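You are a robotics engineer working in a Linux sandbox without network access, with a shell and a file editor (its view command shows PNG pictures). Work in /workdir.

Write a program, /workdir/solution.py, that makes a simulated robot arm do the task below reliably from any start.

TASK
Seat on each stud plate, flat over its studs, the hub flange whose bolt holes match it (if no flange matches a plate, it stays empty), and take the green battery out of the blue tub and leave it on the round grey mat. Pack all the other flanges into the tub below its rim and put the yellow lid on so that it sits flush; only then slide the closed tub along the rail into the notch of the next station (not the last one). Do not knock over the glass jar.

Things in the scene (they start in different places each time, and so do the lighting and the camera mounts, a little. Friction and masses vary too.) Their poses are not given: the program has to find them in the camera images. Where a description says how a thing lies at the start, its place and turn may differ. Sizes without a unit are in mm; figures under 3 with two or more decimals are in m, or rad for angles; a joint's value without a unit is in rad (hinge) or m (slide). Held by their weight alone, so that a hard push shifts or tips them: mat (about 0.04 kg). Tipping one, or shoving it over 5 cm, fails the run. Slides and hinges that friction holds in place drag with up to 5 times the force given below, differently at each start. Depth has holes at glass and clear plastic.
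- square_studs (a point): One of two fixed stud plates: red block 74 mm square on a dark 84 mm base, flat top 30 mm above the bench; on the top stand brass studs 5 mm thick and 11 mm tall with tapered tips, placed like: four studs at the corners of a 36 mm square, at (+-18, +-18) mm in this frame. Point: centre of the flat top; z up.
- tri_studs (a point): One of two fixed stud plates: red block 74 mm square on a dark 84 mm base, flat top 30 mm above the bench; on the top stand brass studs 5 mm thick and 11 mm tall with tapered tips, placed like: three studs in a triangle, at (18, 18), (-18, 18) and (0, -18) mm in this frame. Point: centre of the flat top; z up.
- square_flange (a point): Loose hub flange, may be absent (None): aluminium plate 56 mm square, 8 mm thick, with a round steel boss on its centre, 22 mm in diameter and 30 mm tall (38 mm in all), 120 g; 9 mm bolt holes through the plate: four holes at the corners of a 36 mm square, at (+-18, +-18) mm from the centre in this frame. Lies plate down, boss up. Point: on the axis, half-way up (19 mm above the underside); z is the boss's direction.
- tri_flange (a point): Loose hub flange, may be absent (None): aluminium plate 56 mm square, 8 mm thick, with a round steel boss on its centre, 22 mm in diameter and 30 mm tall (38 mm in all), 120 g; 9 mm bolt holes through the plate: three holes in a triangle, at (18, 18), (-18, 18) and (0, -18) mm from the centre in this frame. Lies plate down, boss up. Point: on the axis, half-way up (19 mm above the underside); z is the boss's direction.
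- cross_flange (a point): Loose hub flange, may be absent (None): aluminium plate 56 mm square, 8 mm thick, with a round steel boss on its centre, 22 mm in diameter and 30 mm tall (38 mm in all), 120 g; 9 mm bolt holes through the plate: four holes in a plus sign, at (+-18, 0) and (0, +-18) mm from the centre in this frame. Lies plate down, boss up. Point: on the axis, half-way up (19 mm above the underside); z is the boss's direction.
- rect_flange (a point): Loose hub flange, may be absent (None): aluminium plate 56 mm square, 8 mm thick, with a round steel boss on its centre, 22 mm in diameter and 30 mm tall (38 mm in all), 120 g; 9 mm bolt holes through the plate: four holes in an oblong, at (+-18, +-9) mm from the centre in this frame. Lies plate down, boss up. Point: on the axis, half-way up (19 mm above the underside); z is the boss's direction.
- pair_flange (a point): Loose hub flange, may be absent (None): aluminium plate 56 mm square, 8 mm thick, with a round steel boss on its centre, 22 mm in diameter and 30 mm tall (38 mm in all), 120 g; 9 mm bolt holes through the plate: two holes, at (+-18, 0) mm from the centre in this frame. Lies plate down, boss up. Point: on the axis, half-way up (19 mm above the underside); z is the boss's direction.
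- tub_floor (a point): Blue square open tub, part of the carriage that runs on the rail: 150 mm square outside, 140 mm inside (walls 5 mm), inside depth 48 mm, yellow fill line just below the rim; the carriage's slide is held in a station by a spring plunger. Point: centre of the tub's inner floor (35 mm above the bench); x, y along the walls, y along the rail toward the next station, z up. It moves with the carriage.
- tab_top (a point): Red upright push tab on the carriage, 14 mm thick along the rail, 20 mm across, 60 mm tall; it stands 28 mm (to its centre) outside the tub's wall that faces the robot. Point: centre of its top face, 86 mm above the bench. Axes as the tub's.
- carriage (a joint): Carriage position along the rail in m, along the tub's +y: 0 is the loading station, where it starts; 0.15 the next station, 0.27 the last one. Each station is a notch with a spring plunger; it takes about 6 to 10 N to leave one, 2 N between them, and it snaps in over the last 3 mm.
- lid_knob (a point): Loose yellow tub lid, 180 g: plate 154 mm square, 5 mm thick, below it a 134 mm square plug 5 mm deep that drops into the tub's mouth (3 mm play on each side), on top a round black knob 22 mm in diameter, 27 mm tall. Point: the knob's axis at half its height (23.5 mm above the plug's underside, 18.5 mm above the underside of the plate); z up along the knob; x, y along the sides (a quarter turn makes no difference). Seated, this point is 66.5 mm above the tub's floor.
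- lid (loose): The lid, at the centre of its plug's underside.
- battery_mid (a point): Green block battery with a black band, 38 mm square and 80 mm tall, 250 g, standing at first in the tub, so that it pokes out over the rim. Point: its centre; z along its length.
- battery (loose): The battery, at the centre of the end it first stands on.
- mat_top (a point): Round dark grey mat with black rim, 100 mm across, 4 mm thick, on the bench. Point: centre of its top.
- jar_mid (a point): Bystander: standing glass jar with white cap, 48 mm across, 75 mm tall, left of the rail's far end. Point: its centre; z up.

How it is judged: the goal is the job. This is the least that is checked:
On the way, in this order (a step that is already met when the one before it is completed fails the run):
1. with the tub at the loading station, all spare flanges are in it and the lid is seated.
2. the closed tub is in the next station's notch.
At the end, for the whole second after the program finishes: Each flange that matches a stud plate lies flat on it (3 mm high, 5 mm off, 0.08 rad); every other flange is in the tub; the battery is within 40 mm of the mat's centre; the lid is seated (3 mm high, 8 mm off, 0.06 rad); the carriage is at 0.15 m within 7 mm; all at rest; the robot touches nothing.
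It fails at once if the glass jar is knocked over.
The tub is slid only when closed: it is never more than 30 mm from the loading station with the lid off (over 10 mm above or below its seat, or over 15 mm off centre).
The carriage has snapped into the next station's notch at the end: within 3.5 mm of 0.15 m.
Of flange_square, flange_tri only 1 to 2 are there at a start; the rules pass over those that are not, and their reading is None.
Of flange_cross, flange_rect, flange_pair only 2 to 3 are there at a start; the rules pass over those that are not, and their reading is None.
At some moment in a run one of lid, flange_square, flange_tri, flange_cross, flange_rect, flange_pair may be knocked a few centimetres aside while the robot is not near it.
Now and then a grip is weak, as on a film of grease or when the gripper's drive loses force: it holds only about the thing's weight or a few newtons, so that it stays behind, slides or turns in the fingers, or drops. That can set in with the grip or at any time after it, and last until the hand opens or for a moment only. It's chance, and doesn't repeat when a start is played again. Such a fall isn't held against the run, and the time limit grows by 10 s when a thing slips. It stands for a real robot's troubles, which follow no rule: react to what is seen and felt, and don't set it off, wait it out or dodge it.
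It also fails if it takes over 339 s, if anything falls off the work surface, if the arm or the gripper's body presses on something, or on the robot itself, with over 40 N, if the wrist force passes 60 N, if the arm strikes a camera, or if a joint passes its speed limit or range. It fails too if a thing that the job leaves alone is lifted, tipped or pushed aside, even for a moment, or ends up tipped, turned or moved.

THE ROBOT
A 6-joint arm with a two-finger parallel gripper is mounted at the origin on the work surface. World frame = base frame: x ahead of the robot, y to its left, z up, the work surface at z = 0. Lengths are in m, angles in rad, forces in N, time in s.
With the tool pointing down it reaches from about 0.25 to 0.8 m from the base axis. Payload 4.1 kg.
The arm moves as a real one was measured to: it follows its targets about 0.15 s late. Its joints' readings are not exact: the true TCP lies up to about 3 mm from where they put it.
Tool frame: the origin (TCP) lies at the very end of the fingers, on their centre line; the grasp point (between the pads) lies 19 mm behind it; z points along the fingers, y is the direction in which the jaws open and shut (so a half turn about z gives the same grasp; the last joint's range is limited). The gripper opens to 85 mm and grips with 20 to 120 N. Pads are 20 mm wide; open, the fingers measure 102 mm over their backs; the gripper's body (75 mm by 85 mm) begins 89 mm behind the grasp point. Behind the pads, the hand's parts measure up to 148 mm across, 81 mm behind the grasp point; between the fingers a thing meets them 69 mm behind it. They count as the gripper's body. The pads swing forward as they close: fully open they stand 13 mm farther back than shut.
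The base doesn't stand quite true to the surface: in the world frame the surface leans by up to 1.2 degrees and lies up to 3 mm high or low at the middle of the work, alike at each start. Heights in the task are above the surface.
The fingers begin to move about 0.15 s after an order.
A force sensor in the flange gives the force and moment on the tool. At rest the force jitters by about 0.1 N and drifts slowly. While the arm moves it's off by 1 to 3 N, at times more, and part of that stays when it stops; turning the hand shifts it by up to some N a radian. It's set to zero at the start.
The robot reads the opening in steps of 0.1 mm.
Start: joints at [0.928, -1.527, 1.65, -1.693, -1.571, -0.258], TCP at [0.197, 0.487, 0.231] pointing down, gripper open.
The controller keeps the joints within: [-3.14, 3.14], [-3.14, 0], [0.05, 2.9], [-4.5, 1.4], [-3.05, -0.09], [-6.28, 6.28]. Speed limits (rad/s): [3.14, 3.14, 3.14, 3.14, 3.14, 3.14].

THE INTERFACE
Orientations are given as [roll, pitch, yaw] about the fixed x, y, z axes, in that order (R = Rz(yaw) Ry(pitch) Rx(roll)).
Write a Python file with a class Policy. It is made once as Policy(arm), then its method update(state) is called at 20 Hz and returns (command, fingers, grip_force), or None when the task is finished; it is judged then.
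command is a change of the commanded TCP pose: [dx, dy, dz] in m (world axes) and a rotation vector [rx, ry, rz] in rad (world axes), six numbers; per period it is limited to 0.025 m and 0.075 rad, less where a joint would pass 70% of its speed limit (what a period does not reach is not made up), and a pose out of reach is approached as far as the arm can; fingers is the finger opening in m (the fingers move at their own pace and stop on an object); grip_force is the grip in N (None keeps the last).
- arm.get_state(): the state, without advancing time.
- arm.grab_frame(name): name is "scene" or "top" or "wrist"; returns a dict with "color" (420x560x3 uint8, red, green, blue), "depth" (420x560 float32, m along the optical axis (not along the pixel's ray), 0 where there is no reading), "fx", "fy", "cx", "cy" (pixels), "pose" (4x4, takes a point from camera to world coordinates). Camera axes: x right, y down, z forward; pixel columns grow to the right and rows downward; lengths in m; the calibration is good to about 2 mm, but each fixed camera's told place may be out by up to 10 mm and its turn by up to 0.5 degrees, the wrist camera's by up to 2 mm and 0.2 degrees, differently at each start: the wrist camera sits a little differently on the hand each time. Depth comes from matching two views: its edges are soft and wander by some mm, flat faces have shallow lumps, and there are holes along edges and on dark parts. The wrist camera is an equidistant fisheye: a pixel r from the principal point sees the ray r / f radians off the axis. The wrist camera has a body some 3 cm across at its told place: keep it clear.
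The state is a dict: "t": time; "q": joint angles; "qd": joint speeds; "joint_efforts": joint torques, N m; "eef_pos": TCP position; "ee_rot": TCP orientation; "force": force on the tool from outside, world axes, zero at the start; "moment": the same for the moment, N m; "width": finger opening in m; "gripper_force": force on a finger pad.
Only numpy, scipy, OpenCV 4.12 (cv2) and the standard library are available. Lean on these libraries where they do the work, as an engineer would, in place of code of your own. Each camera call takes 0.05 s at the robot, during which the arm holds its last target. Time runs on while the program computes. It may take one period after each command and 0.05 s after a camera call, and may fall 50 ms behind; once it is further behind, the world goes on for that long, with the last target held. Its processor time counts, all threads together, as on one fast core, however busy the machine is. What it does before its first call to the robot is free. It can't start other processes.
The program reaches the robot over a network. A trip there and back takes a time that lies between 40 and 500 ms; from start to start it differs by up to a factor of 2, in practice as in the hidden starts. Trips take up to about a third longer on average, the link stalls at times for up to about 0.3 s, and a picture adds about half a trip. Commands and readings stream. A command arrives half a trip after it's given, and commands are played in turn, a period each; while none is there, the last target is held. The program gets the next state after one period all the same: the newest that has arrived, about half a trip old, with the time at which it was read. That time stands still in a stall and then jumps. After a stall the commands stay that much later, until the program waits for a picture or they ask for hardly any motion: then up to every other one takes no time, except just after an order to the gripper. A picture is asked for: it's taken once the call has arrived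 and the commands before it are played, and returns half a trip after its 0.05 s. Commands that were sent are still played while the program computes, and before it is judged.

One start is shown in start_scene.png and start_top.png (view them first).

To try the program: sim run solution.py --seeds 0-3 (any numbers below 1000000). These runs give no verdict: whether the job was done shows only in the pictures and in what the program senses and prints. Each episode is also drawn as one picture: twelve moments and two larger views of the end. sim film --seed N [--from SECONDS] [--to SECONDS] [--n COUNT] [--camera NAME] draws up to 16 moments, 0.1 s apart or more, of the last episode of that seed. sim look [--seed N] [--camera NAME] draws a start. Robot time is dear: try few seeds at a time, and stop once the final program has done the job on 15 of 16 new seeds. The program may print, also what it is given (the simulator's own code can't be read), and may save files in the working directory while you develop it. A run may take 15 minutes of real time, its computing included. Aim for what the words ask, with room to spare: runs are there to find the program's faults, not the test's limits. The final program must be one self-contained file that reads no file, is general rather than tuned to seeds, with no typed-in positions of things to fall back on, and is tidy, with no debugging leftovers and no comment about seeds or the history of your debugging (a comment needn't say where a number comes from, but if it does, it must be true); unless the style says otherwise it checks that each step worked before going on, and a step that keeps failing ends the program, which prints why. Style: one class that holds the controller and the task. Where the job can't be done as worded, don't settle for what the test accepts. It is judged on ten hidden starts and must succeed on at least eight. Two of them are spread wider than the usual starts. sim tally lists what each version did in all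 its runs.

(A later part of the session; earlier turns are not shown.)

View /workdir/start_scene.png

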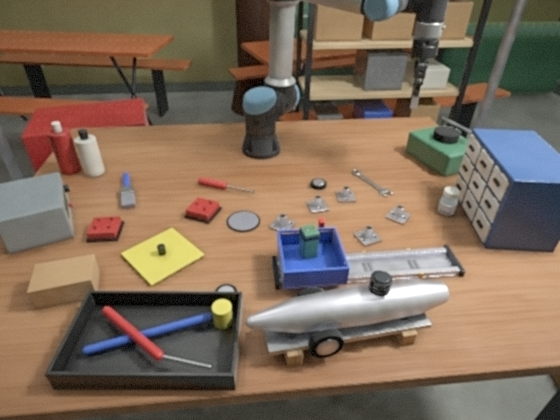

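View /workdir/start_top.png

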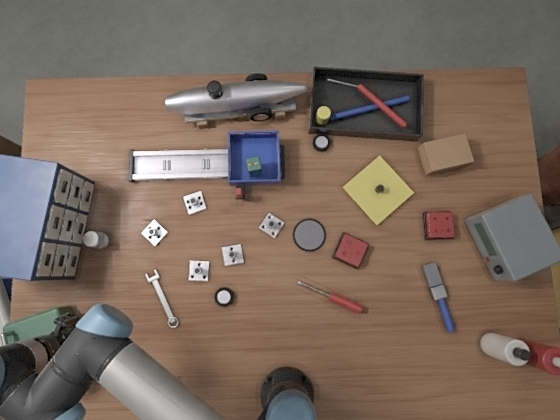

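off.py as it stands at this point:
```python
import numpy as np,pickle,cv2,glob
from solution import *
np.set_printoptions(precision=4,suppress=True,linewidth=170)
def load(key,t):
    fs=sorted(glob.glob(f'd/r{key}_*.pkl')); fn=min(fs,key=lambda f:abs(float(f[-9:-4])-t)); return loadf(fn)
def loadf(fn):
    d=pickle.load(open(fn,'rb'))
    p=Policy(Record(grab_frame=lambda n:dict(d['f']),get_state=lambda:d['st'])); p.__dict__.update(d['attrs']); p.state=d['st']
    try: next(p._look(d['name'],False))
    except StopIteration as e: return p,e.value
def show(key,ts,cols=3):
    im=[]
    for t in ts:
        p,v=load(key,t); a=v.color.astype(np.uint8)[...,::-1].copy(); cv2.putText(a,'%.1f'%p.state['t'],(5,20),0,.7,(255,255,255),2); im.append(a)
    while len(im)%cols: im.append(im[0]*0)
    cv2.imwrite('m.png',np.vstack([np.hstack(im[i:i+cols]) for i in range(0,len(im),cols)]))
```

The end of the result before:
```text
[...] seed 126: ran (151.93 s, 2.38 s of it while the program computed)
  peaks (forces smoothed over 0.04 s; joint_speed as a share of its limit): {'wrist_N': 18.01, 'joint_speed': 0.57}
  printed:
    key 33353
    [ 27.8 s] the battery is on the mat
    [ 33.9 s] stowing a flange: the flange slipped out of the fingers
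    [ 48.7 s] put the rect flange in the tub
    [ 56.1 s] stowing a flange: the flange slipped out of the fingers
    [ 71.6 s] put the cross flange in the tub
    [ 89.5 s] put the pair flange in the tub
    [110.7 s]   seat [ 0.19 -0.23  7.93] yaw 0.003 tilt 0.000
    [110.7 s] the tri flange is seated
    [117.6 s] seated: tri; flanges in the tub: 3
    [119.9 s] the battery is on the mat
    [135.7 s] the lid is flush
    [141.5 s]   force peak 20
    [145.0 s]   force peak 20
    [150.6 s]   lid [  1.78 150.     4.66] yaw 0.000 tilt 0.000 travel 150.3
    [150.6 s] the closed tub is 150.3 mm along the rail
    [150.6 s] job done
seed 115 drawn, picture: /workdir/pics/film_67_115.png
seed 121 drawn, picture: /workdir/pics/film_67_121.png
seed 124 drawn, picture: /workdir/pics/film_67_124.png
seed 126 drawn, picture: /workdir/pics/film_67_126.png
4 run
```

```bash
cd /workdir; cat > ver.py <<'E'
import sys
from off import *
rows=[]
for a in sys.argv[1:]:
    seed,k=a.split(':')
    fs=sorted(glob.glob(f'd/r{k}_*'));tops=[d for d in(pickle.load(open(f,'rb')) for f in fs) if d['name']=='top']
    a,b=tops[0]['f']['color'][...,::-1],tops[-1]['f']['color'][...,::-1]
    film=cv2.imread(max(glob.glob(f'pics/film_*_{seed}.png'),key=lambda f:int(f.split('_')[1])))[675:]
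    d=np.clip(cv2.GaussianBlur(cv2.absdiff(a,(b*(a[100:300].mean()/b[100:300].mean())).clip(0,255).astype(np.uint8)),(3,3),0)*4.,0,255).astype(np.uint8)
    cv2.putText(d,seed,(5,25),0,.9,(255,255,255),2)
    rows.append(np.hstack([d,cv2.resize(film,(1120,420))])[:370])
cv2.imwrite('m.png',np.vstack(rows))
E
python3 ver.py 115:31964 121:24717 124:69587 126:33353
```

View /workdir/m.png

```bash
cd /workdir; sed -n 1,480p solution.py
```

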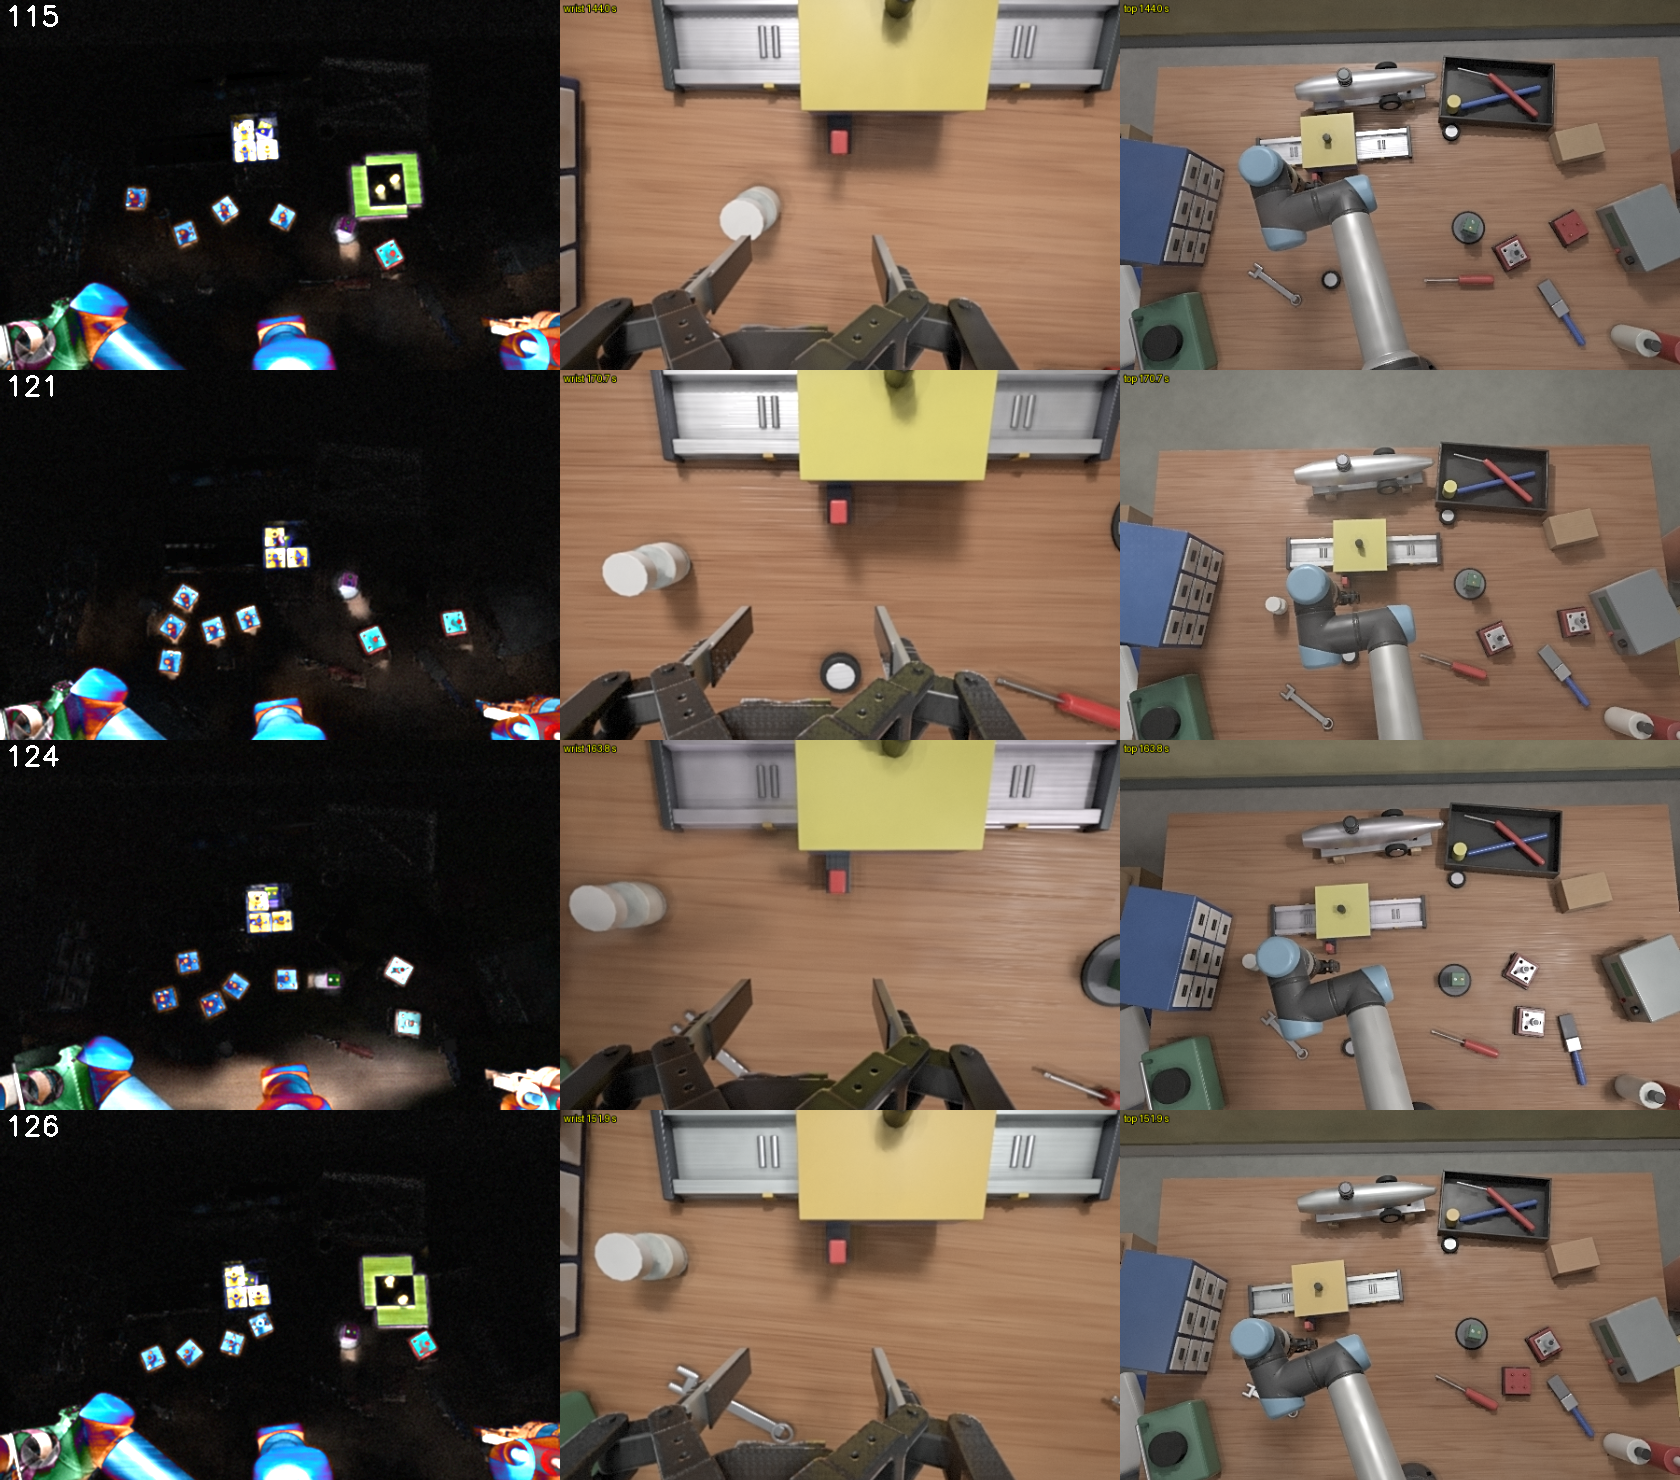

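```text
"""Seat the matching flanges, take out the battery, pack and close the tub, slide it one station on.

The top camera says roughly where things are. The wrist camera measures each thing just before it
is gripped, again in the hand and once more after it is let go. A held thing and its target are
measured by the same camera, so that most of the calibration error cancels.

Poses are 4x4 frames in bench coordinates (the world frame levelled to the bench), in m and rad.
A thing's frame lies in the middle of its flat upper face. The hand's frame lies at the TCP, with
z pointing back up the fingers and y along the jaws. Steps that take time are generators which
yield one command per period. A step that goes wrong raises RuntimeError and is tried again.
"""
from types import SimpleNamespace as Record

import cv2
import numpy as np
from scipy import ndimage, optimize
from scipy.spatial.transform import Rotation

PERIOD = 0.05
UP = np.array([0.0, 0.0, 1.0])
QUARTER = np.pi / 2
CIRCLE = np.array([(np.cos(angle), np.sin(angle)) for angle in np.arange(24) * np.pi / 12])
TRIES = 5

# face: size of the upper face; height: of that face over the underside;
# tip: height of the fingertips over that face when gripping; width: what the jaws close on.
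FLANGE = Record(name="flange", face=(0.056, 0.056), height=0.008, tip=0.005, width=0.022)
TIPPED_FLANGE = Record(name="flange", face=(0.056, 0.008), height=0.056, tip=-0.013, width=0.008)
LID = Record(name="lid", face=(0.154, 0.154), height=0.010, tip=0.005, width=0.022)
BATTERY = Record(name="battery", face=(0.038, 0.038), height=0.080, tip=-0.027, width=0.038)
LYING_BATTERY = Record(name="battery", face=(0.080, 0.038), height=0.038, tip=-0.024, width=0.038)

HOLES = {name: np.array(points) / 1000 for name, points in {
    "square": [(18, 18), (-18, 18), (-18, -18), (18, -18)],
    "tri": [(18, 18), (-18, 18), (0, -18)],
    "cross": [(18, 0), (-18, 0), (0, 18), (0, -18)],
    "rect": [(18, 9), (-18, 9), (-18, -9), (18, -9)],
    "pair": [(18, 0), (-18, 0)]}.items()}
STUD_PATTERNS = ("square", "tri")
HOLE_RADIUS, BOSS_HEIGHT = 0.0045, 0.030
PLATE_SIDE, PLATE_HEIGHT, STUD_HEIGHT = 0.074, 0.030, 0.011
TUB_SIDE, TUB_MOUTH, TUB_FLOOR, TUB_DEPTH, LID_PLATE = 0.150, 0.140, 0.035, 0.048, 0.005
SLOTS = 0.0325 * np.array([(-1, -1), (-1, 1), (1, 1), (1, -1)])
TAB_FACE, TAB_OUT, TAB_RISE = (0.020, 0.014), 0.103, 0.003  # out from the tub's centre, up from its rim
STATION = 0.150
MAT_RADIUS, MAT_HEIGHT = 0.050, 0.004

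MIN_REACH, MAX_REACH, FULL_OPEN = 0.25, 0.8, 0.085
GRIP_FORCE, TAB_GRIP_FORCE = 22.0, 60.0
TOUCH_FORCE, BUMP_FORCE, SLIDE_FORCE = 7.0, 25.0, 48.0
RIGHTING_LEAN = 0.75        # a flange stood on its edge and leaned back this far falls boss up
SLIDE_GIVE = 0.002          # the carriage ends about this far short of where the hand draws it
CLEAR_HEIGHT = 0.115        # the lowest point of hand or load travels at this height or above
MAX_SPEED, MAX_ACCEL, MAX_TURN, MAX_JOINT_SPEED = 0.45, 1.5, 1.4, 2.0
# How far the command may run ahead of the arm when feeling for contact, before and after it is due.
LEAD, LEAD_WHEN_DUE = 0.0016, 0.0007


class Policy:
    def __init__(self, arm):
        cv2.setNumThreads(1)
        self.arm = arm
        self.rng = np.random.default_rng(0)
        self.state = None
        self.bench = np.eye(4)          # bench coordinates to world
        self.top_shift = np.zeros(3)    # brings the top camera into line with the wrist camera
        self.hand, self.yaw = None, 0.0  # commanded hand frame and its unwrapped yaw
        self.opening, self.grip_force = FULL_OPEN, GRIP_FORCE
        self.camera_mount = None        # the wrist camera's place in the hand frame
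        self.park = None                # a hand frame that leaves the top camera a free view
        self.first_view = None
        self.scenery = np.empty((0, 3))  # points on tall things around the work
        self.held = None
        self.tub = self.mat = self.battery_at = self.lid_at = self.tab_home = None
        self.plates = {}                # stud pattern -> frame of the plate's top
        self.known, self.seated = set(), set()  # hole patterns seen, and those checked on their studs
        self.in_tub = []                # frames of the flanges in the tub
        self.free_slots = []            # goal frames for a flange in the tub's empty corners
        self.decoys = []                # places that turned out to hold no flange
        self.steps = self._job()

    def update(self, state):
        if self.state is None or state["t"] >= self.state["t"]:
            self.state = state
        try:
            return next(self.steps), self.opening, self.grip_force
        except StopIteration:
            self._say("job done")
        except RuntimeError as error:
            self._say(f"giving up: {error}")
        return None

    def _say(self, text):
        print(f"[{self.state['t']:5.1f} s] {text}")

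    # ------------------------------------------------------------------ the task

    def _job(self):
        yield from self._level()
        plates = yield from self._attempt("surveying the bench", self._survey)
        for place in plates:
            yield from self._attempt("reading a stud plate", self._read_plate, place)
        yield from self._attempt("measuring the mat", self._measure_mat)
        yield from self._attempt("measuring the tub", self._register_tub)
        yield from self._attempt("moving the battery", self._move_battery)
        yield from self._stow_flanges()
        yield from self._attempt("checking the battery", self._move_battery)
        yield from self._attempt("closing the tub", self._close_tub)
        yield from self._attempt("sliding the tub", self._slide_tub)

    def _attempt(self, title, step, *args):
        for _ in range(TRIES):
            try:
                return (yield from step(*args))
            except RuntimeError as error:
                reason = f"{title}: {error}"
                self._say(reason)
                yield from self._recover()
        raise RuntimeError(f"{reason} (tried {TRIES} times)")

    def _recover(self):
        """End up above the work with an empty, open hand."""
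        if self.held and self.held.kind is not TIPPED_FLANGE:
            try:
                source = self.held.source
                yield from self._place(self._frame(source[:3, 3], self._yaw_of(source)), 0.015, 0.015)
            except RuntimeError as error:
                self._say(f"putting it back: {error}")
        yield from self._release()
        yield from self._rise(CLEAR_HEIGHT + 0.03)
        self.opening = FULL_OPEN

    def _level(self):
        """Take the bench plane from the wrist camera and stand the hand square to it."""
        self.hand = self._measured()
        view = yield from self._look("wrist")
        self.camera_mount = self._into(self.hand, view.pose[:3, 3])
        self.bench = self._bench_plane(view.points)
        self._resync()
        x, y, z = self.hand[:3, 3]
        self.park = self._frame([x, -y, z], 0.0)
        yield from self._move(self._frame([x, y, z], self.yaw))

    def _survey(self):
        """Place everything roughly from the top camera; return the stud plates' places."""
        view = self.first_view = yield from self._look("top")
        z = np.where(self._in_reach(view.points), view.points[..., 2], np.nan)
        tubs = self._blobs(view, view.blue & (z > 0.025) & (z < 0.095), 0.125, 0.21)
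        plates = [blob for blob in self._blobs(view, abs(z - PLATE_HEIGHT) < 0.012, 0.06, 0.095)
                  if np.mean(abs(self._relief(view, self._frame(blob.top), self._grid(0.022, 0.002))) < 0.007) > 0.75]
        plates.sort(key=lambda plate: plate.color[1] - plate.color[0])
        if not tubs or len(plates) < 2:
            raise RuntimeError("the tub and both stud plates are not in sight")
        centre, _, angle = cv2.minAreaRect(tubs[0].points[tubs[0].points[:, 2] > 0.06, :2].copy())
        self.tub = self._frame([*centre, TUB_FLOOR + TUB_DEPTH], self._nearest_quarter(np.radians(angle), 0.0))
        self.lid_at = self._spot_lid(view)
        self.mat = self._find_mat(view, np.zeros(3), MAX_REACH)
        points = view.points[::2, ::2].reshape(-1, 3)
        off_robot = (self._apart(points, self.hand[:3, 3]) > 0.12) & (self._apart(points, np.zeros(3)) > 0.25)
        self.scenery = points[off_robot & (points[:, 2] > 0.05) & (points[:, 2] < 0.28)
                              & (self._apart(points, tubs[0].top) > 0.11)]
        return sorted((plate.top for plate in plates[:2]), key=lambda place: place[1])

    def _read_plate(self, place):
        view = yield from self._view(place)
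        pattern, frame = self._find_plate(view, place)
        if pattern in self.plates:
            raise RuntimeError(f"both plates read as {pattern}")
        self.plates[pattern] = frame

    def _measure_mat(self):
        view = yield from self._view(self.mat, 0.33, 0.02)
        self.mat = self._find_mat(view, self.mat, 0.11)

    def _register_tub(self):
        rough = self.tub[:3, 3].copy()
        yield from self._inspect_tub()
        self.battery_at = self.tub[:3, 3] + 0.03 * UP
        self.top_shift[:2] = (self.tub[:3, 3] - rough)[:2]
        self.scenery += self.top_shift
        self.first_view.points += self.top_shift
        self.first_view.pose[:3, 3] += self.top_shift
        self.lid_at += self.top_shift

    def _inspect_tub(self):
        """Measure the tub, its flanges and its free corners; return the places of what must be packed anew."""
        view = yield from self._view(self.tub[:3, 3], 0.28, 0.008, self._yaw_of(self.tub))
        self.tub = self._find_tub(view)
        found = [self._find_flange(view, boss) for boss in self._spot_bosses(view) if self._over_tub(boss)]
        self.in_tub = [frame for frame in found if frame is not None]
        local = self._into(self.tub, view.points)
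        inside = (np.abs(local[..., :2]).max(axis=2) < TUB_MOUTH / 2 - 0.005) & (local[..., 2] < 0.055) & view.solid
        contents = local[inside & (local[..., 2] > 0.005 - TUB_DEPTH), :2]
        self.free_slots = [self.tub @ self._frame([*slot, FLANGE.height - TUB_DEPTH]) for slot in SLOTS
                           if np.sum(np.abs(contents - slot).max(axis=1) < FLANGE.face[0] / 2 + 0.003) < 25]
        untidy = [frame[:3, 3] for frame in self.in_tub if self._tilt_of(frame) > 0.07
                  or frame[2, 3] > self.tub[2, 3] - TUB_DEPTH + FLANGE.height + 0.003]
        if not self.free_slots and len(self.in_tub) < len(SLOTS) - 1:
            untidy += [frame[:3, 3] for frame in self.in_tub
                       if self._apart(SLOTS, self._into(self.tub, frame[:3, 3])).min() > 0.005]
        proud = [blob.top for blob in self._blobs(view, inside & (local[..., 2] > -0.006), 0.003, 0.2)]
        return (untidy + proud)[:1]

    def _move_battery(self):
        """Get the battery onto the mat, if it is not seen there already."""
        for _ in range(TRIES):
            view, (kind, frame) = yield from self._seek(self.battery_at, self._find_battery, self._spot_battery)
            self.battery_at = frame[:3, 3]
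            on_mat = abs(frame[2, 3] - self.mat[2] - kind.height) < 0.005
            if on_mat and self._apart(frame[:3, 3], self.mat) < 0.02:
                self._say("the battery is on the mat")
                return
            turns = np.arange(4) * QUARTER if kind is BATTERY else (0.0, np.pi)
            yield from self._pick(view, kind, frame, turns)
            # Laid on its side, it goes a little off centre so that its foot is well inside the rim.
            self.battery_at = self.mat + kind.height * UP + (kind is LYING_BATTERY) * frame[:3, 0] * [0.007, 0.007, 0]
            yield from self._place(self._frame(self.battery_at, self._yaw_of(frame)), 0.006, 0.006)
        raise RuntimeError("it does not stay on the mat")

    def _stow_flanges(self):
        """Put every flange where it belongs, until a fresh survey finds none left over."""
        places = self._spot_flanges(self.first_view)
        for _ in range(len(HOLES) * TRIES):
            try:
                places = places or (yield from self._leftovers())
                if not places:
                    break
                places = (yield from self._stow_flange(places[0])) + places[1:]
            except RuntimeError as error:
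                self._say(f"stowing a flange: {error}")
                if places and self._apart(self.hand[:3, 3], places[0]) > 0.05:
                    places = []
                yield from self._recover()
        else:
            raise RuntimeError("a flange is still out of place after many tries")
        spares = self.known - set(STUD_PATTERNS)
        if self.known - spares != self.seated or len(self.in_tub) < len(spares):
            raise RuntimeError("a flange is lost")
        self._say(f"seated: {', '.join(sorted(self.seated))}; flanges in the tub: {len(self.in_tub)}")

    def _leftovers(self):
        untidy = yield from self._inspect_tub()
        if untidy:
            return untidy
        view = yield from self._overview()
        bosses = self._spot_bosses(view)
        self.seated = {pattern for pattern in self.seated
                       if any(self._apart(boss, self.plates[pattern][:3, 3]) < 0.015 for boss in bosses)}
        return self._spot_flanges(view)

    def _stow_flange(self, place):
        """Take the flange near a place to its studs or the tub; return places that need another go."""
        view = yield from self._view(place)
        frame = self._find_flange(view, place)
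        if frame is None:
            edge = self._find_tipped_flange(view, place)
            if edge is not None:
                return [(yield from self._right_flange(view, edge))]
            frame = self._find_flange(view, place, reach=0.1)
        if frame is not None and self._apart(frame[:3, 3], view.pose[:3, 3]) > 0.015:
            view = yield from self._view(frame[:3, 3])
            frame = self._find_flange(view, frame[:3, 3])
        if frame is None:
            self.decoys.append(place)
            return []
        for pattern in self.plates:
            if self._is_seated(frame, pattern):
                self.seated.add(pattern)
                return []
        pattern, frame = self._read_pattern(view, frame, HOLES, -1)
        self.known.add(pattern)
        yield from self._pick(view, FLANGE, frame, np.arange(24) * np.pi / 12)
        if pattern in self.plates:
            yield from self._seat_flange(pattern)
            return []
        yield from self._inspect_tub()
        if not self.free_slots:
            raise RuntimeError("no corner of the tub is free")
        yield from self._place(self._turned_to_suit(self.free_slots[0], self._yaw_of(self.tub)), 0.006, 0.004)
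        self._say(f"put the {pattern} flange in the tub")
        return (yield from self._inspect_tub())

    def _right_flange(self, view, edge):
        """Lift a flange that lies on its side by its edge and lay it boss up on free bench; return where."""
        self._say("righting a flange that lies on its side")
        # Of the two ways to pinch it, take the one that keeps the camera away from the forearm.
        camera_side = np.arctan2(edge[1, 3], edge[0, 3]) + QUARTER / 2
        turn = 0.0 if np.cos(self._yaw_of(edge) - camera_side) > 0 else np.pi
        hand = self._righting_pose(np.cos(turn))
        yield from self._pick(view, TIPPED_FLANGE, edge, [turn])
        yield from self._travel(self._shifted(hand, 0.010 * UP))
        yield from self._feel(-UP, 0.010)
        yield from self._release()
        yield from self._move(self._shifted(self.hand, 0.06 * hand[:3, 2]), 0.08)
        return np.array([*hand[:2, 3], FLANGE.height + BOSS_HEIGHT])

    def _righting_pose(self, side):
        """A hand frame, leaning to one side, that stands a pinched flange on the barest patch of bench."""
        view = self.first_view
        bare = (view.points[..., 2] < 0.007) & ~view.grey & ~view.yellow
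        room = cv2.distanceTransform(cv2.medianBlur(bare.astype(np.uint8), 3), cv2.DIST_L2, 5)[::6, ::6]
        spots = view.points[::6, ::6]
        handy = (abs(self._apart(spots, np.zeros(3)) - 0.48) < 0.12) & (spots[..., 0] > 1.4 * abs(spots[..., 1]))
        things = np.vstack([view.points[abs(view.points[..., 2] - 0.12) < 0.11], self.battery_at])

        def hand_at(spot):
            yaw = np.arctan2(spot[1], spot[0])
            axis = np.cos(RIGHTING_LEAN) * UP + side * np.sin(RIGHTING_LEAN) * self._frame(spot, yaw)[:3, 1]
            height = ((TIPPED_FLANGE.height + TIPPED_FLANGE.tip) * np.cos(RIGHTING_LEAN)
                      + TIPPED_FLANGE.width / 2 * np.sin(RIGHTING_LEAN))
            return self._frame([*spot[:2], height], yaw, axis)

        for spot in spots[handy][np.argsort(-room[handy])[:150]]:
            if self._clearance(hand_at(spot), 0.03, things, hollow=False) > 0.03:
                return hand_at(spot)
        raise RuntimeError("no room on the bench to right it")

    def _seat_flange(self, pattern):
        plate = self.plates[pattern]
        if pattern == "square":
            plate = self._turned_to_suit(plate, self.yaw)
        yaw = self._yaw_of(plate @ np.linalg.inv(self.held.pose))
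        view = yield from self._view(plate[:3, 3], yaw=yaw)
        fresh = self.plates[pattern] = self._find_plate(view, plate[:3, 3])[1]
        goal = self._frame(fresh[:3, 3] + FLANGE.height * UP,
                           self._nearest_quarter(self._yaw_of(fresh), self._yaw_of(plate)))
        yield from self._place(goal, STUD_HEIGHT + 0.004, 0.004, view)
        view = yield from self._view(goal[:3, 3], yaw=yaw)
        frame = self._find_flange(view, goal[:3, 3])
        if frame is None or not self._is_seated(frame, pattern):
            raise RuntimeError(f"the {pattern} flange is not flat on its studs")
        self.seated.add(pattern)
        self._say(f"the {pattern} flange is seated")

    def _is_seated(self, frame, pattern):
        x, y, z = self._into(self.plates[pattern], frame[:3, 3])
        return np.hypot(x, y) < 0.008 and abs(z - FLANGE.height) < 0.0025 and self._tilt_of(frame) < 0.06

    def _close_tub(self):
        seat = self.tub @ self._frame(LID_PLATE * UP)
        for _ in range(TRIES):
            view, frame = yield from self._seek(self.lid_at, self._find_lid, self._spot_lid)
            self.lid_at = frame[:3, 3]
            if self._is_flush(frame, 0.0):
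                self._say("the lid is flush")
                return
            yield from self._pick(view, LID, frame, np.arange(8) * np.pi / 4)
            self.lid_at = seat[:3, 3]
            yield from self._place(self._turned_to_suit(seat, self._yaw_of(seat)), 0.010, 0.003)
        raise RuntimeError("the lid does not sit flush")

    def _is_flush(self, lid, travel):
        x, y, z = self._into(self.tub, lid[:3, 3])
        return np.hypot(x, y - travel) < 0.008 and abs(z - LID_PLATE) < 0.002 and self._tilt_of(lid) < 0.022

    def _slide_tub(self):
        """Draw the carriage by its tab until the tab is seen one station from where it began."""
        yaw, along, give = self._yaw_of(self.tub), self.tub[:3, 1], SLIDE_GIVE
        for pull in range(TRIES):
            view, lid = yield from self._seek(self.lid_at, self._find_lid, self._spot_lid, yaw)
            self.lid_at = lid[:3, 3]
            if self.tab_home is None and not self._is_flush(lid, 0.0):
                yield from self._close_tub()
                continue
            tab = self._find_tab((yield from self._view(self._find_tab(view), 0.24, yaw=yaw)))
            if self.tab_home is None:
                self.tab_home = tab
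            to_go = STATION - (tab - self.tab_home) @ along
            if not self._is_flush(lid, STATION - to_go):
                raise RuntimeError("the lid is no longer flush")
            if abs(to_go) < 0.0015:
                self._say(f"the closed tub is {1000 * (STATION - to_go):.1f} mm along the rail")
                return
            if pull and abs(to_go) < 0.005:
                give = np.clip(give + to_go, -0.003, 0.006)
            grip = self._frame(tab - 0.028 * UP, yaw)
            self.opening = TAB_FACE[1] + 0.025
            yield from self._travel(self._shifted(grip, 0.07 * UP))
            yield from self._go(grip, 0.12)
            yield from self._close(TAB_FACE[1], TAB_GRIP_FORCE)
            self.lid_at = self.lid_at + to_go * along
            yield from self._move(self._shifted(grip, (to_go + give) * along), 0.05, SLIDE_FORCE)
            yield from self._wait(0.8)
            yield from self._release()
            yield from self._rise(CLEAR_HEIGHT + 0.03)
        raise RuntimeError("the carriage does not settle in the notch")

    # ------------------------------------------------------------------ looking, picking, placing

    def _view(self, place, distance=0.26, beyond=0.0, yaw=None):
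        """Look straight down on a place (from a little beyond it, to keep a big thing in the picture)."""
        turns = [0.0] if yaw is not None else np.array([0, 1, -1, 2, -2, 3, -3, 4]) * np.pi / 4
        yaw = np.clip(self.yaw, -0.8, 0.8) if yaw is None else yaw
        height = max(place[2] + distance - self.camera_mount[2], self._travel_height())
        if not self.held:
            self.opening = FULL_OPEN
        for z in height + np.arange(8) * 0.02:
            for turn in turns:
                hand = self._frame([*place[:2], z], yaw + turn) @ self._frame(
                    [beyond - self.camera_mount[0], -self.camera_mount[1], 0.0])
                if self._in_reach(hand[:3, 3]) and self._is_clear(hand):
                    yield from self._travel(hand)
                    return (yield from self._look("wrist"))
        raise RuntimeError("no room to look from")

    def _overview(self):
        yield from self._travel(self.park)
        return (yield from self._look("top"))

    def _seek(self, place, find, spot, yaw=None):
        """Measure a thing where it should be; if it is not there, ask the top camera where it went."""
        view = yield from self._view(place, 0.28, 0.025, yaw)
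        found = find(view, place)
        if found is None:
            place = spot((yield from self._overview()))
            view = yield from self._view(place, 0.32, 0.035, yaw)
            found = find(view, place)
        if found is None:
            raise RuntimeError("it cannot be made out")
        return view, found

    def _pick(self, view, kind, frame, turns):
        """Grip a thing square to its face, at whichever of the turns leaves the hand room, and lift it."""
        points = view.points[::2, ::2][view.solid[::2, ::2]]
        local = self._into(frame, points)
        own = ((np.abs(local[:, :2]) < np.array(kind.face) / 2 + 0.004).all(axis=1) & (local[:, 2] < 0.004)
               | (self._apart(local, np.zeros(3)) < min(kind.face) / 2))
        near = (np.linalg.norm(local, axis=1) < 0.16) & (local[:, 2] > kind.tip - 0.001)
        obstacles = np.vstack([points[near & ~own & (points[:, 2] < self.hand[2, 3] - 0.005)], self.scenery])

        def merit(option):
            turn, opening = option
            hand = frame @ self._frame(kind.tip * UP, turn)
            swing = abs(self._wrap(self._yaw_of(hand) - self.yaw))
            return (min(self._clearance(hand, opening, obstacles), 0.015) + 0.2 * opening
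                    - 0.001 * swing - 0.002 * abs(np.sin(2 * turn)))

        turn, self.opening = max(((turn, kind.width + gap) for turn in turns for gap in (0.022, 0.011)), key=merit)
        grip = frame @ self._frame(kind.tip * UP, turn)
        axis = grip[:3, 2]
        yield from self._travel(self._shifted(grip, 0.055 * axis))
        tight = next((lift for lift in np.arange(11) * 0.005
                      if self._clearance(self._shifted(grip, lift * axis), self.opening, obstacles) > 0.004), 0.055)
        yield from self._go(self._shifted(grip, tight * axis), 0.12)
        if tight and (yield from self._feel(-axis, tight)) < tight - 0.012:
            raise RuntimeError(f"no room for the fingers around the {kind.name}")
        yield from self._close(kind.width, GRIP_FORCE)
        self.held = Record(kind=kind, pose=np.linalg.inv(self.hand) @ frame, source=frame)
        yield from self._rise(max(self._travel_height(), self.hand[2, 3] + 0.03), 0.2)

    def _place(self, goal, feel, tolerance, view=None):
        """Bring the held thing's face to the goal, the last stretch by feel, and let go once it rests there."""
        def hand_at(lift):
            return self._shifted(goal, lift * UP) @ np.linalg.inv(self.held.pose)

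        high = max(self._travel_height() - hand_at(0.0)[2, 3], feel + 0.02)
        if view is None:
            yield from self._travel(hand_at(high))
            view = yield from self._look("wrist")
        self._measure_held(view)
        yield from self._move(hand_at(high))
        yield from self._move(hand_at(feel), 0.1)
        self._measure_held((yield from self._look("wrist")))
        for nudge in 0.0015 * np.array([(0, 0, 0), (1, 0, 0), (-1, 0, 0), (0, 1, 0), (0, -1, 0)]):
            yield from self._go(self._shifted(hand_at(feel), nudge), 0.05)
            yield from self._feel(-UP, feel + tolerance, feel)
            self._measure_held((yield from self._look("wrist", settle=False)))
            if (self._measured() @ self.held.pose)[2, 3] - goal[2, 3] < tolerance:
                break
            self._say(f"the {self.held.kind.name} stopped short of its seat")
        else:
            raise RuntimeError(f"the {self.held.kind.name} does not go down")
        yield from self._release()
        yield from self._rise(max(CLEAR_HEIGHT, self.hand[2, 3] + 0.045))

    def _turned_to_suit(self, goal, yaw):
        """A square goal, turned by quarter turns so that the hand ends up near the given yaw."""
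        wanted = yaw + self._yaw_of(self.held.pose)
        return self._frame(goal[:3, 3], self._nearest_quarter(self._yaw_of(goal), wanted))
```

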